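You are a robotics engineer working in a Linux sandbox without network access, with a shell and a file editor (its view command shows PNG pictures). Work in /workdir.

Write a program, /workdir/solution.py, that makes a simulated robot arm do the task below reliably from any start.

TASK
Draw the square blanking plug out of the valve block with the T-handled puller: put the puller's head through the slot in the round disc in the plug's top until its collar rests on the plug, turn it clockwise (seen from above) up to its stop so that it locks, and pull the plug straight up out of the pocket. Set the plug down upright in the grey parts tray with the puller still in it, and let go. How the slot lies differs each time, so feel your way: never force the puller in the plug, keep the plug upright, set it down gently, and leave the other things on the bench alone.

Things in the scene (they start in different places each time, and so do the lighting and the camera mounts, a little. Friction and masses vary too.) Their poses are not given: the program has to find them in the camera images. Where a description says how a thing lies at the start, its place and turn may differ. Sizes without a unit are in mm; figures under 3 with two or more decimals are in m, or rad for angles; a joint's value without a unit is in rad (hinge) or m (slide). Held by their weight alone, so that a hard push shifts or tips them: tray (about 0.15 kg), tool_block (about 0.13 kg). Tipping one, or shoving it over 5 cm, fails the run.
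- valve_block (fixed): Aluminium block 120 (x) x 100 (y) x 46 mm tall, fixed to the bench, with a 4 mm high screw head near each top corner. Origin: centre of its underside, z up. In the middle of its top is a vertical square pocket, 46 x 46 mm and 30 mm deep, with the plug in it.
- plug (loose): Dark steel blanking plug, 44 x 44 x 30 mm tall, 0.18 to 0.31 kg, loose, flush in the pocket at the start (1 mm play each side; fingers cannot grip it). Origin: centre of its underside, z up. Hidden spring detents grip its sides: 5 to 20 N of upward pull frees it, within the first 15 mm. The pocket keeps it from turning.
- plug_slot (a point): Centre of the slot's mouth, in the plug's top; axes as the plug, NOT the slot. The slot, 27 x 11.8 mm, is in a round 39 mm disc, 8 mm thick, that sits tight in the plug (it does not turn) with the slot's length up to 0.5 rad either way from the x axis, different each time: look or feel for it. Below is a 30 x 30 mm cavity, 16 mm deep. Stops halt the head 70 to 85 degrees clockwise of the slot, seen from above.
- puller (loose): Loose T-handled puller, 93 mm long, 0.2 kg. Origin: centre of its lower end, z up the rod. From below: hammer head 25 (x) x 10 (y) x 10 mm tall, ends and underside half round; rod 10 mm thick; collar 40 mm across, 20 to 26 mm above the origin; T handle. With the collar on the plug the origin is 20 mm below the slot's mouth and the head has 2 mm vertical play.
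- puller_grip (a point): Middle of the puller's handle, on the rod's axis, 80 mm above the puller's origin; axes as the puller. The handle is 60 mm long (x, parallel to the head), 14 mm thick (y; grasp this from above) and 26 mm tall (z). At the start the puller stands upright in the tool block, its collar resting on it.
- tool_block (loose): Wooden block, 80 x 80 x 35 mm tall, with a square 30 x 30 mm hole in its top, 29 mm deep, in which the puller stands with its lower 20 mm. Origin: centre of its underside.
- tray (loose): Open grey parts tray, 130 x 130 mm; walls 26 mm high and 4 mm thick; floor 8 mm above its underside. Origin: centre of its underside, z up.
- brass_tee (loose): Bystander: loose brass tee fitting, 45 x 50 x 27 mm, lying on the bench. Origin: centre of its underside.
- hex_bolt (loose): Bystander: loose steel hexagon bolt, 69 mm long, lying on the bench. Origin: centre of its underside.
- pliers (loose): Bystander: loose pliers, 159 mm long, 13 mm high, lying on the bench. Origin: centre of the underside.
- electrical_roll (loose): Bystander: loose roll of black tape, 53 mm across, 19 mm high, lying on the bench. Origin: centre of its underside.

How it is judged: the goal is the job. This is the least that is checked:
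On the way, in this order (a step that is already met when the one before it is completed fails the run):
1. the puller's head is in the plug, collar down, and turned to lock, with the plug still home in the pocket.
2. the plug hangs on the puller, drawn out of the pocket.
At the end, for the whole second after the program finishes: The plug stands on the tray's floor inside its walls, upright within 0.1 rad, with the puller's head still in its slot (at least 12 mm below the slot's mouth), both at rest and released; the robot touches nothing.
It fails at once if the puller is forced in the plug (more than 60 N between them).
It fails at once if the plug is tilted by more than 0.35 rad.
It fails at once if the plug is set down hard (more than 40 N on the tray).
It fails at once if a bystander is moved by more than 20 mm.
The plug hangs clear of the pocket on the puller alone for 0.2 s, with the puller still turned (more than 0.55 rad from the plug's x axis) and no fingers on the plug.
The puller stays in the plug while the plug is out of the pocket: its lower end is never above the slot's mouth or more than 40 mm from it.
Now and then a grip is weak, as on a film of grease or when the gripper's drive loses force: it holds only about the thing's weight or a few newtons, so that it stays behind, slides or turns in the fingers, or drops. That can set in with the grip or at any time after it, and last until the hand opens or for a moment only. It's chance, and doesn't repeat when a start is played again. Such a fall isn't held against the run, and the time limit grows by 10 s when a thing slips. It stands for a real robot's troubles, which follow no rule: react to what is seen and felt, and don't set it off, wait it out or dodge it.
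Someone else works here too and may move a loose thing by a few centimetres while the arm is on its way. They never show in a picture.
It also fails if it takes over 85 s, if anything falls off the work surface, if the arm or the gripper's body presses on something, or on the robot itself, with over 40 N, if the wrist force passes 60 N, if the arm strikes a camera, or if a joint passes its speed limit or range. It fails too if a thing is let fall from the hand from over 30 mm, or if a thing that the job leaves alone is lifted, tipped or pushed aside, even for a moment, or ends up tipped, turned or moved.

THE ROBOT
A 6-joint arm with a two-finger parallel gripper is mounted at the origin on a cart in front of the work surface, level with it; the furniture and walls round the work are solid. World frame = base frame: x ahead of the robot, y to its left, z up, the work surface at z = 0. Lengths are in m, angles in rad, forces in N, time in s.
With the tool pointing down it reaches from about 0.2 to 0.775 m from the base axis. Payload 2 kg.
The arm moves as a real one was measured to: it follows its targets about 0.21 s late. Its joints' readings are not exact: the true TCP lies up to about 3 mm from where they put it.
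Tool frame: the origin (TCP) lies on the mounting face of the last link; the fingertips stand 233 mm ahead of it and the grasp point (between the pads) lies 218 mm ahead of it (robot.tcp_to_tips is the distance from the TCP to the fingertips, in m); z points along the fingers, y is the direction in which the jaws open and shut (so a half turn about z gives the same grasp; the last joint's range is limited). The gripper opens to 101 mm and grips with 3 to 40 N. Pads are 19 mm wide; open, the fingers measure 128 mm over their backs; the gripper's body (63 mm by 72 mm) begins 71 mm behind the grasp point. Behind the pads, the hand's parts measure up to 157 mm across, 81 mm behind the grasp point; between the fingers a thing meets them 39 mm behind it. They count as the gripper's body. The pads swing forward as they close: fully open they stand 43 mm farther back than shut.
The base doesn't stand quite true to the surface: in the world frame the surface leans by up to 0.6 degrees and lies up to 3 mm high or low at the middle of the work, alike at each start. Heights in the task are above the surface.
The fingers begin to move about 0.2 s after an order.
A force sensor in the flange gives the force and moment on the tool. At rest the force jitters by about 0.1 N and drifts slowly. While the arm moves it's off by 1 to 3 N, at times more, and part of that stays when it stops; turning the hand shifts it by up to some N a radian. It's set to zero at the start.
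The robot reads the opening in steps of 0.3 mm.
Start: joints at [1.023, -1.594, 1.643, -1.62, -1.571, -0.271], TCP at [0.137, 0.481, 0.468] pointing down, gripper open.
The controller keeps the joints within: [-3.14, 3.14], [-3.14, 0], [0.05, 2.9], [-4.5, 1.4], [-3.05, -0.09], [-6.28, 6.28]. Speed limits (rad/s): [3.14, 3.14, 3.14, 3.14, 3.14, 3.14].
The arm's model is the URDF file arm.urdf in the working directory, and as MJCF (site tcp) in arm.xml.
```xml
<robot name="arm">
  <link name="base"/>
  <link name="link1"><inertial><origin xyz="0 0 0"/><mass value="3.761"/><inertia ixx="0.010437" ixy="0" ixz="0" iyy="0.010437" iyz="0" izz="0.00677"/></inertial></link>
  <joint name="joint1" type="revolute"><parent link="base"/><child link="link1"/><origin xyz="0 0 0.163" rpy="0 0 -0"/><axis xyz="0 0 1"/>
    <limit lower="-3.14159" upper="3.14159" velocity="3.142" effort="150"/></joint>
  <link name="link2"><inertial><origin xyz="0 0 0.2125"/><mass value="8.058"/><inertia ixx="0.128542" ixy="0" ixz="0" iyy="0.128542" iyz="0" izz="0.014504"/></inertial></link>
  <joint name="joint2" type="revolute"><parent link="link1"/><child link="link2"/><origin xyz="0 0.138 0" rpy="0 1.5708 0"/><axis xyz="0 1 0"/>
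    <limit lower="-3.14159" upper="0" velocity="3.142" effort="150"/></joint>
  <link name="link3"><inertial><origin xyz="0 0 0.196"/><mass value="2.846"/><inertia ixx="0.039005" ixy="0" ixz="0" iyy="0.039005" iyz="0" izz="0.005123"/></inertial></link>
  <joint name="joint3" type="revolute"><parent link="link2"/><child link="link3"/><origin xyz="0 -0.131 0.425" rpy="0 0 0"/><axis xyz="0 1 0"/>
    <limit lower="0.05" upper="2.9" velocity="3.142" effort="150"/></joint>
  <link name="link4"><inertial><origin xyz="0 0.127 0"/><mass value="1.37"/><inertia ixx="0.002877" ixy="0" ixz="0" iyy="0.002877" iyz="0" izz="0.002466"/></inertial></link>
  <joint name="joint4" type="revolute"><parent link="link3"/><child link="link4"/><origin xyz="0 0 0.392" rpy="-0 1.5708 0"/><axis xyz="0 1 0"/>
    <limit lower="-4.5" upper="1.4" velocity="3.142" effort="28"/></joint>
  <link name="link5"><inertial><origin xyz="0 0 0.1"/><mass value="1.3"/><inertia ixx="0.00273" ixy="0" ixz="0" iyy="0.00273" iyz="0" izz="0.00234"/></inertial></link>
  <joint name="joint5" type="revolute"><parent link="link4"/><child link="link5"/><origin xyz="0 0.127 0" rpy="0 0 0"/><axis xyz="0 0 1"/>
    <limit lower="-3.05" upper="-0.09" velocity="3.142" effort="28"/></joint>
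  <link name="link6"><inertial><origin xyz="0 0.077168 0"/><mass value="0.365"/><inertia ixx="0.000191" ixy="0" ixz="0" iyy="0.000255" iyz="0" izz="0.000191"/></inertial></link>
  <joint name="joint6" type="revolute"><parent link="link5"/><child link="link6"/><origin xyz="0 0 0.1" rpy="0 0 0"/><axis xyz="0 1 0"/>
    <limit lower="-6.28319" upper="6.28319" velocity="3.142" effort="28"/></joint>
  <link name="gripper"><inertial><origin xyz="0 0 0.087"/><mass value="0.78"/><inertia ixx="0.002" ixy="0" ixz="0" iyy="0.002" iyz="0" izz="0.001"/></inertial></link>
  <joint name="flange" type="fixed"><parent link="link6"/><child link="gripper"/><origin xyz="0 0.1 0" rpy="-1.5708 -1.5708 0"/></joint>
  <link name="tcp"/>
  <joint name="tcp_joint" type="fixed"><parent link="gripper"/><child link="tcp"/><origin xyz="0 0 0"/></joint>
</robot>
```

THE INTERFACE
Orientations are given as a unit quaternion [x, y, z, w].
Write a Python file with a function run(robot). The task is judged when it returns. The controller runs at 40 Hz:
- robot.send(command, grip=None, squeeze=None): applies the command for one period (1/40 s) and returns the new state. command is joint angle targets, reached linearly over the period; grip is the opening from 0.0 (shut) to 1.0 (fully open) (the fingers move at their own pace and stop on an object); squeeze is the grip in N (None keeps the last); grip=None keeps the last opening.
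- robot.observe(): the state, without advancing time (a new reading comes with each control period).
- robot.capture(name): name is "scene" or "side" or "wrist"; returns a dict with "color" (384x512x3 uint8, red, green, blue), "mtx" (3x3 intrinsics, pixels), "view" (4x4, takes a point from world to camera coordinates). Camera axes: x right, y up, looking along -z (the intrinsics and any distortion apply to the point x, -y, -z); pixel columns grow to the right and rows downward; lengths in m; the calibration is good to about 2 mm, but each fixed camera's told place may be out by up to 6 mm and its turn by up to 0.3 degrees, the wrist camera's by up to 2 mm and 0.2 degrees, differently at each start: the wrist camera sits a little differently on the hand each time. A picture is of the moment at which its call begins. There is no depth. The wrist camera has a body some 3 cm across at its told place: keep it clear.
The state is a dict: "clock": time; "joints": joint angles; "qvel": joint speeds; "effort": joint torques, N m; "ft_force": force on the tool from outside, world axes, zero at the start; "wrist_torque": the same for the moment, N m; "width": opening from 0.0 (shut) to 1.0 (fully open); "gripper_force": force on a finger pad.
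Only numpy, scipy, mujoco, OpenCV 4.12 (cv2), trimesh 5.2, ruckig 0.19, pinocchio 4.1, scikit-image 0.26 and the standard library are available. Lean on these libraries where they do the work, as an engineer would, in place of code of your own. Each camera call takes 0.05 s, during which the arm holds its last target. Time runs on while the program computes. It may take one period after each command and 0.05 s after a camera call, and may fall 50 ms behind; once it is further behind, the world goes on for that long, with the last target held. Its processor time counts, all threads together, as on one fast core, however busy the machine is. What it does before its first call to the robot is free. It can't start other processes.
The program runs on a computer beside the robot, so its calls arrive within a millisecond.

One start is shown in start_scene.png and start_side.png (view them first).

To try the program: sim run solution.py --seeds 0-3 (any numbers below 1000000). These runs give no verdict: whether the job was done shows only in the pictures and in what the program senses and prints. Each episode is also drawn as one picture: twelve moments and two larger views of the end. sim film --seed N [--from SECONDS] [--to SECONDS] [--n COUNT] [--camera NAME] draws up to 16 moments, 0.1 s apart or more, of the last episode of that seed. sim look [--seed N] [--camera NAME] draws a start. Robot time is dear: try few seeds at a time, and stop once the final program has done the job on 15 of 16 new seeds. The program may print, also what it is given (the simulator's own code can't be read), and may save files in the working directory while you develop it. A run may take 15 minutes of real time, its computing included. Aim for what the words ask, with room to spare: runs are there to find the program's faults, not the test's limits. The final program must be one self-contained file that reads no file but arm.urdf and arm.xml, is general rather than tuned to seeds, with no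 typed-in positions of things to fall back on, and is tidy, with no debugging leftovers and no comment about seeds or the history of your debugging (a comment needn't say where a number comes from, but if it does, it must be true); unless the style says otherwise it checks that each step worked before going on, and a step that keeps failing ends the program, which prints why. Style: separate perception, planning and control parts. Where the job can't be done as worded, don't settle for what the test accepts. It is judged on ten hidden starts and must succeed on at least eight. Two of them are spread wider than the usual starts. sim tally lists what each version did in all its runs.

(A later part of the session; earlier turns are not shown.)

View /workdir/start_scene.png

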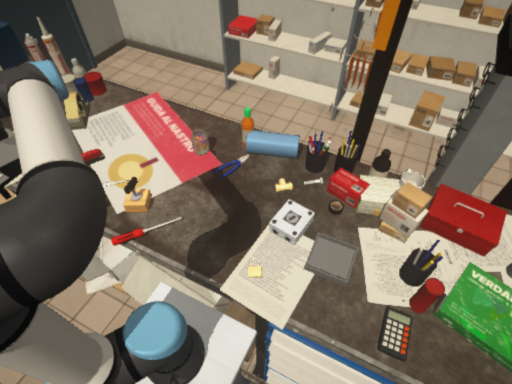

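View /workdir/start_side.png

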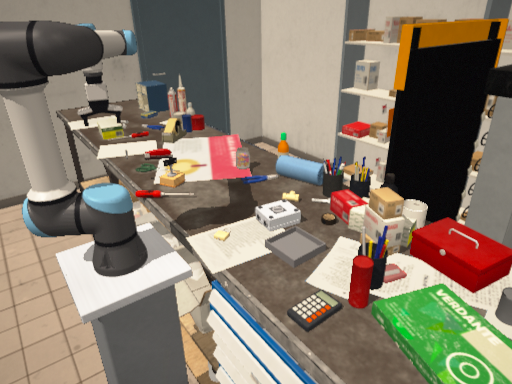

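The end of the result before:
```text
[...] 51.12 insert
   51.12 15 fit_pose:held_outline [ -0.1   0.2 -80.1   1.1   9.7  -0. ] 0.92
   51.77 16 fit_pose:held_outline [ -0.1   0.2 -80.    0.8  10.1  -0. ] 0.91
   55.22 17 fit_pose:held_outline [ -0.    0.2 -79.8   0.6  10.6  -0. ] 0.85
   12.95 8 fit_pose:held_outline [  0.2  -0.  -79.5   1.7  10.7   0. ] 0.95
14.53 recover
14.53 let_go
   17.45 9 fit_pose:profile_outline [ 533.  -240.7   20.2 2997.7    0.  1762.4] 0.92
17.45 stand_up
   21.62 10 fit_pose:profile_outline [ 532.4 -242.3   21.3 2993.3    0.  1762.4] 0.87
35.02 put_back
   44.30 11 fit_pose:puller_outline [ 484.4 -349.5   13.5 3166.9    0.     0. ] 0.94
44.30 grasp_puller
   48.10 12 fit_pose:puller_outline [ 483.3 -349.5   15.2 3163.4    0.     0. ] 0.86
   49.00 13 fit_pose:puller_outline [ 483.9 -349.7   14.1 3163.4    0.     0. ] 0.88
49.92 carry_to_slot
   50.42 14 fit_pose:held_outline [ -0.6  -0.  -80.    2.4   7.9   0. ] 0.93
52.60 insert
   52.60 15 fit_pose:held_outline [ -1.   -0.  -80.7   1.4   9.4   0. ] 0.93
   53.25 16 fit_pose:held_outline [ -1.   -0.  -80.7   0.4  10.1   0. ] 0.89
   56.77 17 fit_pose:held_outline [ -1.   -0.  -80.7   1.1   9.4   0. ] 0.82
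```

```bash
cd /workdir; sim film --seed 1 --from 23 --to 44 --n 12 --camera side; sim film --seed 5 --from 23 --to 44 --n 12 --camera side
```

View /workdir/pics/part_4_1.png

View /workdir/pics/part_5_5.png

```bash
cd /workdir; cat solution.py | sed -n '/^class Cameras/,$p'
```

```text
picture: /workdir/pics/part_4_1.png
picture: /workdir/pics/part_5_5.png
```

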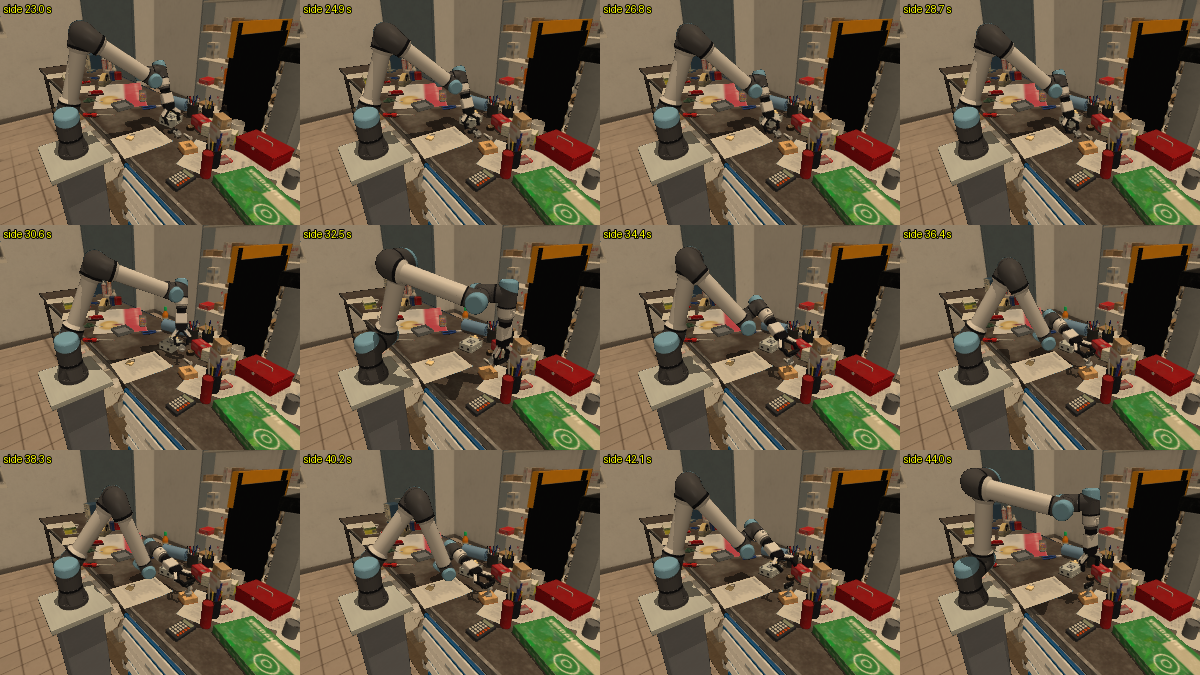

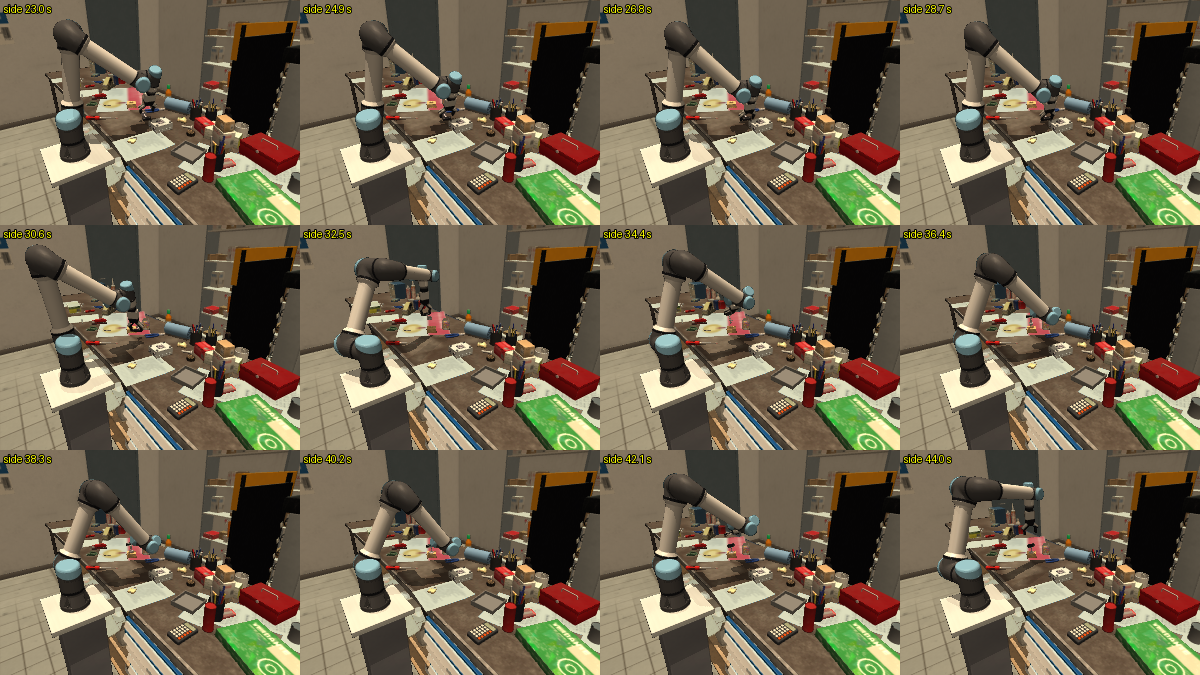

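```text
class Cameras:
    """Takes pictures, and keeps the wrist camera's place on the hand."""

    def __init__(self, robot, hand):
        self.robot = robot
        self.told_view = robot.capture("wrist")["view"] @ hand
        self.mount = np.zeros(3)

    def fixed(self, name):
        shot = self.robot.capture(name)
        return Picture(shot["color"], shot["mtx"], shot["view"])

    def shoot(self):
        return self.robot.capture("wrist")

    def in_hand(self, shot):
        return Picture(shot["color"], shot["mtx"], self.told_view @ to_matrix(make_pose(*-self.mount)))

    def in_world(self, shot):
        hand = np.linalg.inv(shot["view"]) @ self.told_view
        view = self.told_view @ to_matrix(make_pose(*-self.mount)) @ np.linalg.inv(hand)
        return Picture(shot["color"], shot["mtx"], view, hand[:3, :3])


# ======================================================================================
# Control
# ======================================================================================

class Kinematics:
    """The hand frame lies at the grasp point, with z up the fingers and x to the camera's side."""

    HAND = to_matrix(make_pose(z=GRASP_DEPTH, roll=np.pi))

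    def __init__(self):
        self.model = mujoco.MjModel.from_xml_path("arm.xml")
        self.data = mujoco.MjData(self.model)

    def forward(self, joints):
        self.data.qpos[:] = joints
        mujoco.mj_kinematics(self.model, self.data)
        tcp = np.eye(4)
        tcp[:3, :3], tcp[:3, 3] = self.data.site_xmat[0].reshape(3, 3), self.data.site_xpos[0]
        return tcp @ self.HAND

    def inverse(self, hand, joints):
        jacobian = np.zeros((6, 6))
        for _ in range(20):
            now = self.forward(joints)
            error = np.r_[hand[:3, 3] - now[:3, 3], Rotation.from_matrix(hand[:3, :3] @ now[:3, :3].T).as_rotvec()]
            if np.abs(error).max() < 1e-5:
                low, high = self.model.jnt_range.T
                if np.all((low + 0.03 < joints) & (joints < high - 0.03)):
                    return joints
                break
            mujoco.mj_comPos(self.model, self.data)
            mujoco.mj_jac(self.model, self.data, jacobian[:3], jacobian[3:], now[:3, 3], self.model.site_bodyid[0])
            joints = joints + np.linalg.solve(jacobian, error)
        raise Failure("a pose is out of the arm's reach")


class ForceSensor:
    """The wrench on the tool since the last tare, less the bias that turns with the hand."""

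    def __init__(self):
        self.recent = deque(maxlen=160)
        self.bias = np.zeros((2, 6))
        self.zero = np.zeros(6)

    def add(self, state, hand):
        self.recent.append(np.r_[hand[:2, 0], state["ft_force"], state["wrist_torque"]])

    def learn_bias(self):
        """Fit the bias to the last readings, which must be of a free turn of the hand."""
        rows = np.array(self.recent)
        self.bias = np.linalg.lstsq(np.c_[rows[:, :2], np.ones(len(rows))], rows[:, 2:], rcond=None)[0][:2]

    def wrench(self, count=2):
        row = np.mean(list(self.recent)[-count:], axis=0)
        return row[2:] - row[:2] @ self.bias - self.zero

    def tare(self):
        self.zero = self.zero + self.wrench(6)


class Arm:
    """Moves a tool frame: the hand frame itself, or the frame of the puller that it holds."""

    SPEED = np.array([0.35, 0.35, 0.25, 1.6, 0.8, 0.8])
    ACCELERATION = np.array([0.8, 0.8, 0.8, 4.0, 3.0, 3.0])
    JOINT_STEP = 2.5 * PERIOD
    BUMP_FORCE = 18.0
    SIDE_GIVE, TWIST_GIVE = 0.0006, 0.3  # m/s for each N, rad/s for each N m
    SQUEEZE = 40.0

    def __init__(self, robot):
        self.robot = robot
        self.kinematics = Kinematics()
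        self.sensor = ForceSensor()
        self.state = robot.observe()
        self.joints = np.array(self.state["joints"], float)
        self.hand = self.kinematics.forward(self.joints)
        self.tool = np.eye(4)
        self.target = to_pose(self.hand, np.pi)
        self.holding, self.first_squeeze = False, 0.0
        self.sensor.add(self.state, self.hand)

    @property
    def pose(self):
        return to_pose(self.hand @ self.tool, self.target[3])

    @property
    def opening(self):
        return self.state["width"] * MAX_OPENING

    @property
    def grip_has_faded(self):
        return self.state["gripper_force"] < 0.55 * self.first_squeeze

    def set_tool(self, pose_in_hand):
        tool = to_matrix(pose_in_hand)
        self.target = to_pose(to_matrix(self.target) @ np.linalg.inv(self.tool) @ tool, self.target[3])
        self.tool = tool

    def step(self, target, **gripper):
        """Command one period (more, if a joint would be too fast), and watch the grip."""
        joints = self.kinematics.inverse(to_matrix(target) @ np.linalg.inv(self.tool), self.joints)
        count = int(np.abs(joints - self.joints).max() / self.JOINT_STEP) + 1
        for command in np.linspace(self.joints, joints, count + 1)[1:]:
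            self.state = self.robot.send(command, **gripper)
        self.joints, self.target = joints, np.array(target)
        self.hand = self.kinematics.forward(self.state["joints"])
        self.sensor.add(self.state, self.hand)
        if self.holding and self.opening < HANDLE_HALF[1]:
            self.holding = False
            raise Retry("the puller slipped out of the fingers")

    def wait(self, seconds, **gripper):
        for _ in range(round(seconds / PERIOD)):
            self.step(self.target, **gripper)

    def halt(self):
        """Stop where the arm is, which also takes the load off a contact."""
        self.step(self.pose)

    def move(self, goal, settle=0.001, pace=1.0):
        """Go straight to a pose through free space, and wait until it is within `settle`."""
        plan = ruckig.InputParameter(6)
        plan.current_position, plan.target_position = self.target.tolist(), goal.tolist()
        plan.max_velocity, plan.max_acceleration = (pace * self.SPEED).tolist(), (pace * self.ACCELERATION).tolist()
        plan.max_jerk = (8 * pace * self.ACCELERATION).tolist()
        plan.synchronization = ruckig.Synchronization.Phase
        path = ruckig.Trajectory(6)
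        ruckig.Ruckig(6).calculate(plan, path)
        before = self.sensor.wrench(4)
        for time in np.arange(PERIOD, path.duration + 1.0, PERIOD):
            self.step(np.array(path.at_time(min(time, path.duration))[0]))
            if np.linalg.norm((self.sensor.wrench() - before)[:3]) > self.BUMP_FORCE:
                self.halt()
                raise Retry("the hand bumped into something")
            error = np.abs(self.pose - goal)
            if time >= path.duration and max(error[:3].max(), 0.1 * error[3:].max()) < settle:
                break

    def move_to_height(self, z, **options):
        self.move(self.target + (z - self.target[2]) * Z, **options)

    def feel(self, velocity):
        """Move for one period while giving way sideways; returns the wrench.

        The side force comes from the moment at the flange, which is far less noisy.
        """
        (_, _, fz), (mx, my, mz) = self.sensor.wrench().reshape(2, 3)
        x, y, z = self.hand[:3, :3] @ (self.tool[:3, 3] - [0, 0, GRASP_DEPTH])
        side = np.array([my + x * fz, y * fz - mx]) / z
        twist = 0.0 if velocity[3] else mz - x * side[1] + y * side[0]
        side = np.clip(side - np.clip(side, -0.3, 0.3), -6, 6)
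        twist -= np.clip(twist, -0.04, 0.04)
        self.step(self.target + PERIOD * (velocity + make_pose(*self.SIDE_GIVE * side, yaw=self.TWIST_GIVE * twist)))
        return self.sensor.wrench()

    def feel_down(self, stages, force):
        """Go down by (height, speed) stages; stop and return True if the force is met on the way."""
        for z, speed in stages:
            while self.target[2] > z:
                if self.feel(-speed * Z)[2] > force:
                    self.halt()
                    return True
        return False

    def close(self, size):
        """Close the fingers; returns whether they hold something of the given size."""
        self.wait(0.3, grip=0.0, squeeze=self.SQUEEZE)
        for _ in range(10):
            before = self.opening
            self.wait(0.15)
            if abs(self.opening - before) < 0.0005:
                break
        self.first_squeeze = self.state["gripper_force"]
        self.holding = abs(self.opening - size) < 0.003
        return self.holding

    def open(self, opening):
        """Ease the squeeze first, so that the pads do not flick what they held."""
        self.holding = False
        self.set_tool(np.zeros(6))
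        self.wait(0.2, squeeze=self.SQUEEZE / 5)
        self.step(self.target, grip=opening / MAX_OPENING)
        for _ in range(60):
            if abs(self.opening - opening) < 0.003:
                return
            self.step(self.target)
        raise Failure("the fingers do not open")


# ======================================================================================
# Plan
# ======================================================================================

class Job:
    """The steps of the job, and what is known about the things."""

    CAMERA_IN = np.pi  # the hand's yaw with the camera on the robot's side, away from the clutter
    LOOK_HEIGHT = 0.18  # of the grasp point; the open fingers pass over the standing puller
    CLEARANCE = 0.016  # over the valve's top, for what is carried
    OPENING = 0.06
    TOUCH_FORCE, STOP_TORQUE, PULL_LIMIT = 5.0, 0.12, 38.0
    ATTEMPTS = 5

    def __init__(self, robot):
        self.arm = Arm(robot)
        self.cameras = Cameras(robot, self.arm.hand)
        self.overview = self.cameras.fixed("scene")
        self.tray_guesses = rough_tray(self.overview)
        self.slot = self.puller = self.stand = self.tray = None
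        self.drawn = False

    def do(self):
        self.measure_slot()
        self.search_puller()
        for _ in range(self.ATTEMPTS):
            try:
                self.move_plug_to_tray()
            except Retry as trouble:
                print(f"At {self.arm.state['clock']:.1f} s {trouble}.")
                self.recover()
            if self.plug_is_in_tray():
                return
        raise Failure(f"the job is not done after {self.ATTEMPTS} grips")

    def move_plug_to_tray(self):
        """Do what is left of the job, starting from wherever the puller stands."""
        self.grasp_puller()
        if not self.drawn and not self.in_pocket(self.puller):
            self.carry_to_slot()
            self.insert()
        if self.in_pocket(self.puller):
            self.lock()
            self.draw()
        self.carry_to_tray()
        self.set_down()
        self.let_go()
        self.track_puller()

    # ---- Looking ----------------------------------------------------------------------

    @property
    def bench(self):
        return self.slot[2] - VALVE_TOP

    def in_pocket(self, puller):
        return apart(puller, self.slot) < 0.008 and puller[2] < self.slot[2] + PLUG_RISE - 0.004

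    def plug_is_in_tray(self):
        """Whether the released puller stands in the plug, and the plug on the tray's floor."""
        if not self.drawn:
            return False
        guess = self.tray_guesses[0] if self.tray is None else self.tray
        tray = find_tray(self.picture(), guess) if apart(guess, self.puller) < 2 * TRAY_HALF else None
        tray = self.tray if tray is None else tray
        if tray is None:
            return False
        offset = (self.puller - tray)[:3] @ rotation(tray) - [0, 0, TRAY_FLOOR + PLUG_RISE]
        return np.abs(offset[:2]).max() < TRAY_INNER - PLUG_HALF + 0.002 and abs(offset[2]) < 0.008

    def picture(self):
        return self.cameras.in_world(self.cameras.shoot())

    def hover(self, place, yaw, height=LOOK_HEIGHT):
        self.arm.move(make_pose(*place[:2], height, yaw))

    def candidates(self, first_guesses, rough):
        """Likely places of a thing: the first guesses, then those from fresh pictures."""
        yield from first_guesses
        for name in ("scene", "side"):
            yield from rough(self.cameras.fixed(name))[:2]

    def measure_slot(self):
        """Turn the hand over the valve, to find the slot and to calibrate camera and force sensor."""
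        for guess in self.candidates(rough_valve(self.overview), rough_valve):
            self.hover(guess, self.CAMERA_IN - np.pi / 2)
            shots = [self.cameras.shoot()]
            valve = find_valve(self.cameras.in_world(shots[0]), guess)
            if valve is not None:
                break
        else:
            raise Failure("the valve block was not found")
        for yaw in (self.CAMERA_IN, self.CAMERA_IN + 1.2):
            self.hover(valve, yaw, height=0.14)
            shots.append(self.cameras.shoot())
        self.arm.sensor.learn_bias()
        valve, _, self.cameras.mount = calibrate_on_valve([self.cameras.in_world(shot) for shot in shots], valve)
        self.slot = find_slot([self.cameras.in_world(shot) for shot in shots], valve)
        if self.slot is None:
            raise Failure("the slot was not found in the plug")
        self.arm.move_to_height(self.LOOK_HEIGHT, settle=0.03)

    def search_puller(self):
        for guess in self.candidates(rough_puller(self.overview), rough_puller):
            self.hover(guess, self.CAMERA_IN)
            self.puller = self.stand = find_puller(self.picture(), guess + self.bench * Z, 0.06, np.pi / 2)
            if self.puller is not None:
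                return
        raise Failure("the puller was not found")

    def track_puller(self):
        """Look at the standing puller again; returns how far it is from where it was."""
        picture, before = self.picture(), self.puller * [1, 1, 1, 1, 0, 0]
        for reach, turn_reach in ((0.003, 0.08), (0.06, np.pi / 2)):
            seen = find_puller(picture, before, reach, turn_reach)
            if seen is not None:
                self.puller = seen
                return apart(seen, before) + HANDLE_HALF[0] * abs(seen[3] - before[3])
        raise Retry("the puller is not where it was")

    def check_hold(self):
        """Measure how the puller sits in the hand, and steer by that; returns how far it has slid."""
        before = to_pose(self.arm.tool)
        hold = find_held_puller(self.cameras.in_hand(self.cameras.shoot()), before)
        if hold is None:
            print("The puller's seat in the hand cannot be made out; going by feel.")
            return 0.0
        self.arm.set_tool(hold)
        return np.linalg.norm((hold - before)[:3])

    # ---- Steps ------------------------------------------------------------------------

    def grasp_puller(self):
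        """Come down on the handle, looking again at each stop in case it has been moved."""
        arm = self.arm
        arm.step(arm.target, grip=self.OPENING / MAX_OPENING)
        for above in (0.04, 0.0):
            for _ in range(4):
                self.puller[3] = nearest(self.puller[3], self.CAMERA_IN)
                arm.move(self.puller + (HANDLE_Z + above) * Z)
                shift = self.track_puller()
                if shift < 0.002:
                    break
                if shift > 0.015 and not above:
                    raise Retry("the puller was moved")
            else:
                raise Retry("the puller does not keep still")
        arm.wait(0.1)
        arm.sensor.tare()
        if not arm.close(2 * HANDLE_HALF[1]):
            raise Retry("the fingers missed the handle")
        arm.halt()
        arm.set_tool((self.puller[2] - arm.pose[2]) * Z)

    def carry_to_slot(self):
        """Lift the puller, with a check of the grip while its head is still in the block."""
        arm = self.arm
        self.stand = arm.pose
        arm.move_to_height(self.stand[2] + COLLAR_LOW / 2, settle=0.002)
        if self.check_hold() > 0.004 or arm.grip_has_faded:
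            raise Retry("the grip on the puller is weak")
        height = self.slot[2] + self.CLEARANCE
        arm.move_to_height(height, settle=0.015)
        arm.move(make_pose(*self.slot[:2], height, nearest(self.slot[3], self.CAMERA_IN)), settle=0.003)

    def line_up(self, pose):
        """Bring the puller to a pose just above the valve, again if it is seen to have shifted in the hand."""
        self.check_hold()
        for _ in range(3):
            if self.arm.target[2] < pose[2] - 0.001:
                self.arm.move_to_height(pose[2] + 0.004, settle=0.003)
            self.arm.move(pose, settle=0.0005)
            if self.check_hold() < 0.0015:
                return

    def insert(self):
        """Feel the head into the slot until the collar rests; if it catches, try a little to the side."""
        arm = self.arm
        mouth = make_pose(*self.slot[:3], nearest(self.slot[3], self.CAMERA_IN))
        seat = mouth[2] - COLLAR_LOW
        for dx, dy in ((0, 0), (0, 0), (1, 0), (-1, 0), (0, 1), (0, -1)):
            self.line_up(make_pose(*placed(0.0015 * np.array([dx, dy, 4.0]), mouth), mouth[3]))
            arm.wait(0.1)
            arm.sensor.tare()
            touched = arm.feel_down([(mouth[2] - 0.006, 0.008), (seat + 0.005, 0.012), (seat - 0.005, 0.004)],
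                                    self.TOUCH_FORCE)
            self.check_hold()
            self.puller = arm.pose
            if self.puller[2] < seat + 0.005:
                if not touched or to_pose(arm.tool)[2] < -HANDLE_Z - 0.008:
                    raise Retry("the handle slid in the fingers")
                return
        raise Failure("the head does not go into the slot")

    def lock(self):
        """Turn clockwise until the stop is felt, then ease off so that the plug is not wedged."""
        arm = self.arm
        start = nearest(self.slot[3], arm.target[3] + STOP_MIN / 2)
        while True:
            turned = start - arm.target[3]
            if turned > STOP_MAX + 0.25 or arm.opening > 2 * HANDLE_HALF[1] + 0.002:
                raise Retry("the handle turned in the fingers")
            if arm.feel(-(0.7 if turned < STOP_MIN - 0.05 else 0.15) * YAW)[5] > self.STOP_TORQUE:
                break
        arm.halt()
        if start - arm.target[3] < STOP_MIN - 0.1:
            raise Retry("the puller jammed short of its stop")
        for _ in range(16):
            arm.feel(0.08 * YAW)

    def draw(self):
        """Pull straight up: slowly through the detents, where the grip is checked, then clear."""
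        arm = self.arm
        home, hardest = self.slot[2] - COLLAR_LOW + HEAD_PLAY, 0.0
        for height, speed in ((0.017, 0.012), (PLUG_HEIGHT + 0.004, 0.025)):
            while arm.target[2] < home + height:
                hardest = max(hardest, -arm.feel(speed * Z)[2])
                if hardest > self.PULL_LIMIT:
                    arm.halt()
                    raise Retry("the plug is stuck")
            if self.check_hold() > 0.005 and self.in_pocket(arm.pose):
                raise Retry("the handle slid in the fingers")
        if hardest < DETENT_MIN and not sees_plug(self.picture(), arm.pose):
            raise Retry("the puller came out without the plug")
        self.drawn = True

    def carry_to_tray(self):
        arm = self.arm
        height = max(self.slot[2] + self.CLEARANCE + PLUG_RISE, self.puller[2] + 0.01)
        arm.move_to_height(height, settle=0.005)
        self.check_hold()
        for guess in self.candidates(self.tray_guesses if self.tray is None else [self.tray], rough_tray):
            arm.move(make_pose(*guess[:2], height, arm.target[3]), settle=0.003, pace=0.8)
            self.tray = find_tray(self.picture(), make_pose(*guess[:2], self.bench, guess[3]))
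            if self.tray is not None:
                return
        raise Failure("the tray was not found")

    def set_down(self):
        """Lower the plug in the middle of the tray until the collar comes to rest on it."""
        arm = self.arm
        for _ in range(5):
            self.check_hold()
            rest, rim = self.tray[2] + PLUG_RISE + np.array([TRAY_FLOOR, TRAY_RIM])
            arm.move(make_pose(*self.tray[:2], rim + 0.01, arm.target[3]))
            seen = find_tray(self.picture(), self.tray)
            if seen is not None and apart(seen, self.tray) > 0.01:
                self.tray = seen
                continue
            self.check_hold()
            arm.wait(0.1)
            arm.sensor.tare()
            arm.feel_down([(rest + 0.008, 0.014), (rest - 0.008, 0.004)], self.TOUCH_FORCE + 1)
            arm.wait(0.2)
            self.check_hold()
            self.puller = arm.pose
            if self.puller[2] < rest + 0.008:
                return
            arm.move_to_height(rim + 0.01)
        raise Failure("the plug does not come down on the tray's floor")

    def let_go(self):
        self.arm.open(self.OPENING)
        self.arm.move_to_height(self.LOOK_HEIGHT)

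    # ---- After trouble ----------------------------------------------------------------

    def recover(self):
        """Stand what is still held on something, let go, and get the puller standing in sight again."""
        arm = self.arm
        try:
            if arm.holding:
                self.put_back()
        except Retry as trouble:
            print(f"Then {trouble}.")
        last = arm.pose
        self.let_go()
        self.puller = self.find_standing(last)
        if self.puller is None and not self.drawn:
            self.stand_up(self.find_lying(last))
            self.puller = self.find_standing(self.stand)
        if self.puller is None:
            raise Failure("the puller does not stand anywhere in sight")

    def find_standing(self, last):
        """Look for the puller in its block or in the plug, wherever that may be, round where it was last."""
        if self.drawn:
            plug_heights = 0.0, TRAY_FLOOR, VALVE_TOP, VALVE_TOP - PLUG_HEIGHT
            guesses = [make_pose(*last[:2], self.bench + PLUG_RISE + z) for z in plug_heights]
        else:
            guesses = [self.stand] + [self.slot + (z - COLLAR_LOW) * Z for z in (0.0, 0.01, 0.02)]
        guesses = [make_pose(*guess[:3], last[3]) for guess in guesses if apart(guess, last) < 0.07]
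        if not guesses:
            return None
        self.hover(guesses[0], self.arm.target[3])
        picture = self.picture()
        for reach in (0.012, 0.11) if self.drawn else (0.012, 0.05):
            for guess in guesses:
                puller = find_puller(picture, guess, reach, 0.8)
                if puller is not None:
                    return puller
        return None

    def find_lying(self, last):
        """Look from high up for the fallen puller, on the bench or on the valve."""
        self.hover(last - 0.08 * X, self.CAMERA_IN, height=0.28)
        picture = self.picture()
        for place in (make_pose(*last[:2], self.bench), self.slot):
            lying = find_lying_puller(picture, place)
            if lying is not None:
                return lying
        raise Failure("the fallen puller was not found lying flat")

    def stand_up(self, lying):
        """Put the fallen puller back in its block.

        The hand takes it by the handle's ends, leaning towards the handle's top, and so
        need not lean as far as level the other way to stand it upright.
        """
        arm, lean, opening = self.arm, 0.5, 2 * HANDLE_HALF[0] + 0.014
        arm.open(opening)
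        middle = (HANDLE_Z + 0.002) * Z[:3]
        yaw = nearest(lying[3] - np.pi / 2, np.pi / 2, 2 * np.pi)
        self.hover(placed(middle, lying), yaw)
        seen = refine_lying_puller(self.picture(), lying)
        lying = lying if seen is None else seen
        grip = make_pose(*placed(middle, lying), nearest(lying[3] - np.pi / 2, yaw), lean)
        arm.move(grip + 0.055 * Z, settle=0.0005)
        arm.wait(0.1)
        arm.sensor.tare()
        touched = arm.feel_down([(grip[2] + 0.006, 0.02), (grip[2] - 0.015, 0.006)], self.TOUCH_FORCE)
        if not touched or arm.target[2] > grip[2] + 0.003:
            raise Failure("the fingers do not get down beside the fallen puller")
        arm.move_to_height(arm.target[2] + 0.007, settle=0.0005)  # the pads swing forward as they close
        if not arm.close(2 * HANDLE_HALF[0]):
            raise Failure("the fingers missed the fallen puller")
        hold = to_pose(np.linalg.inv(arm.hand) @ to_matrix(lying))
        arm.set_tool(make_pose(hold[0], 0.0, hold[2], np.pi / 2, 0.0, hold[5]))
        height = self.slot[2] + self.CLEARANCE
        arm.move_to_height(height + 0.04, settle=0.01)
        self.stand[3] = np.pi if self.stand[1] > 0 else 0.0  # the hand leans over the middle of the bench
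        arm.move(make_pose(*self.stand[:2], height + 0.04, self.stand[3], 0.0, hold[5]), settle=0.01)
        arm.move(make_pose(*self.stand[:2], height, self.stand[3]), pace=0.7)
        self.put_back()
        arm.open(opening + 0.01)
        arm.move_to_height(self.LOOK_HEIGHT, settle=0.01)
        arm.move(make_pose(*arm.target[:4]), pace=0.7, settle=0.005)

    def put_back(self):
        """Lower the puller into the hole that it is in, or its block, or with the plug onto what is below."""
        arm = self.arm
        if self.drawn:
            low = self.bench + PLUG_RISE
        elif self.in_pocket(arm.pose):
            low = self.slot[2] - COLLAR_LOW
        else:
            low = self.stand[2]
            if apart(arm.pose, self.stand) > 0.005:
                arm.move_to_height(self.slot[2] + self.CLEARANCE)
                arm.move(self.stand + (arm.target[2] - low) * Z)
        arm.wait(0.3)
        arm.sensor.tare()
        arm.feel_down([(low + 0.005, 0.012), (low - 0.002, 0.005)], self.TOUCH_FORCE)
        arm.wait(0.2)


def run(robot):
    try:
        Job(robot).do()
        print("Done: the plug stands in the tray with the puller in it.")
    except (Failure, Retry) as reason:
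        print(f"Stopped: {reason}.")
```

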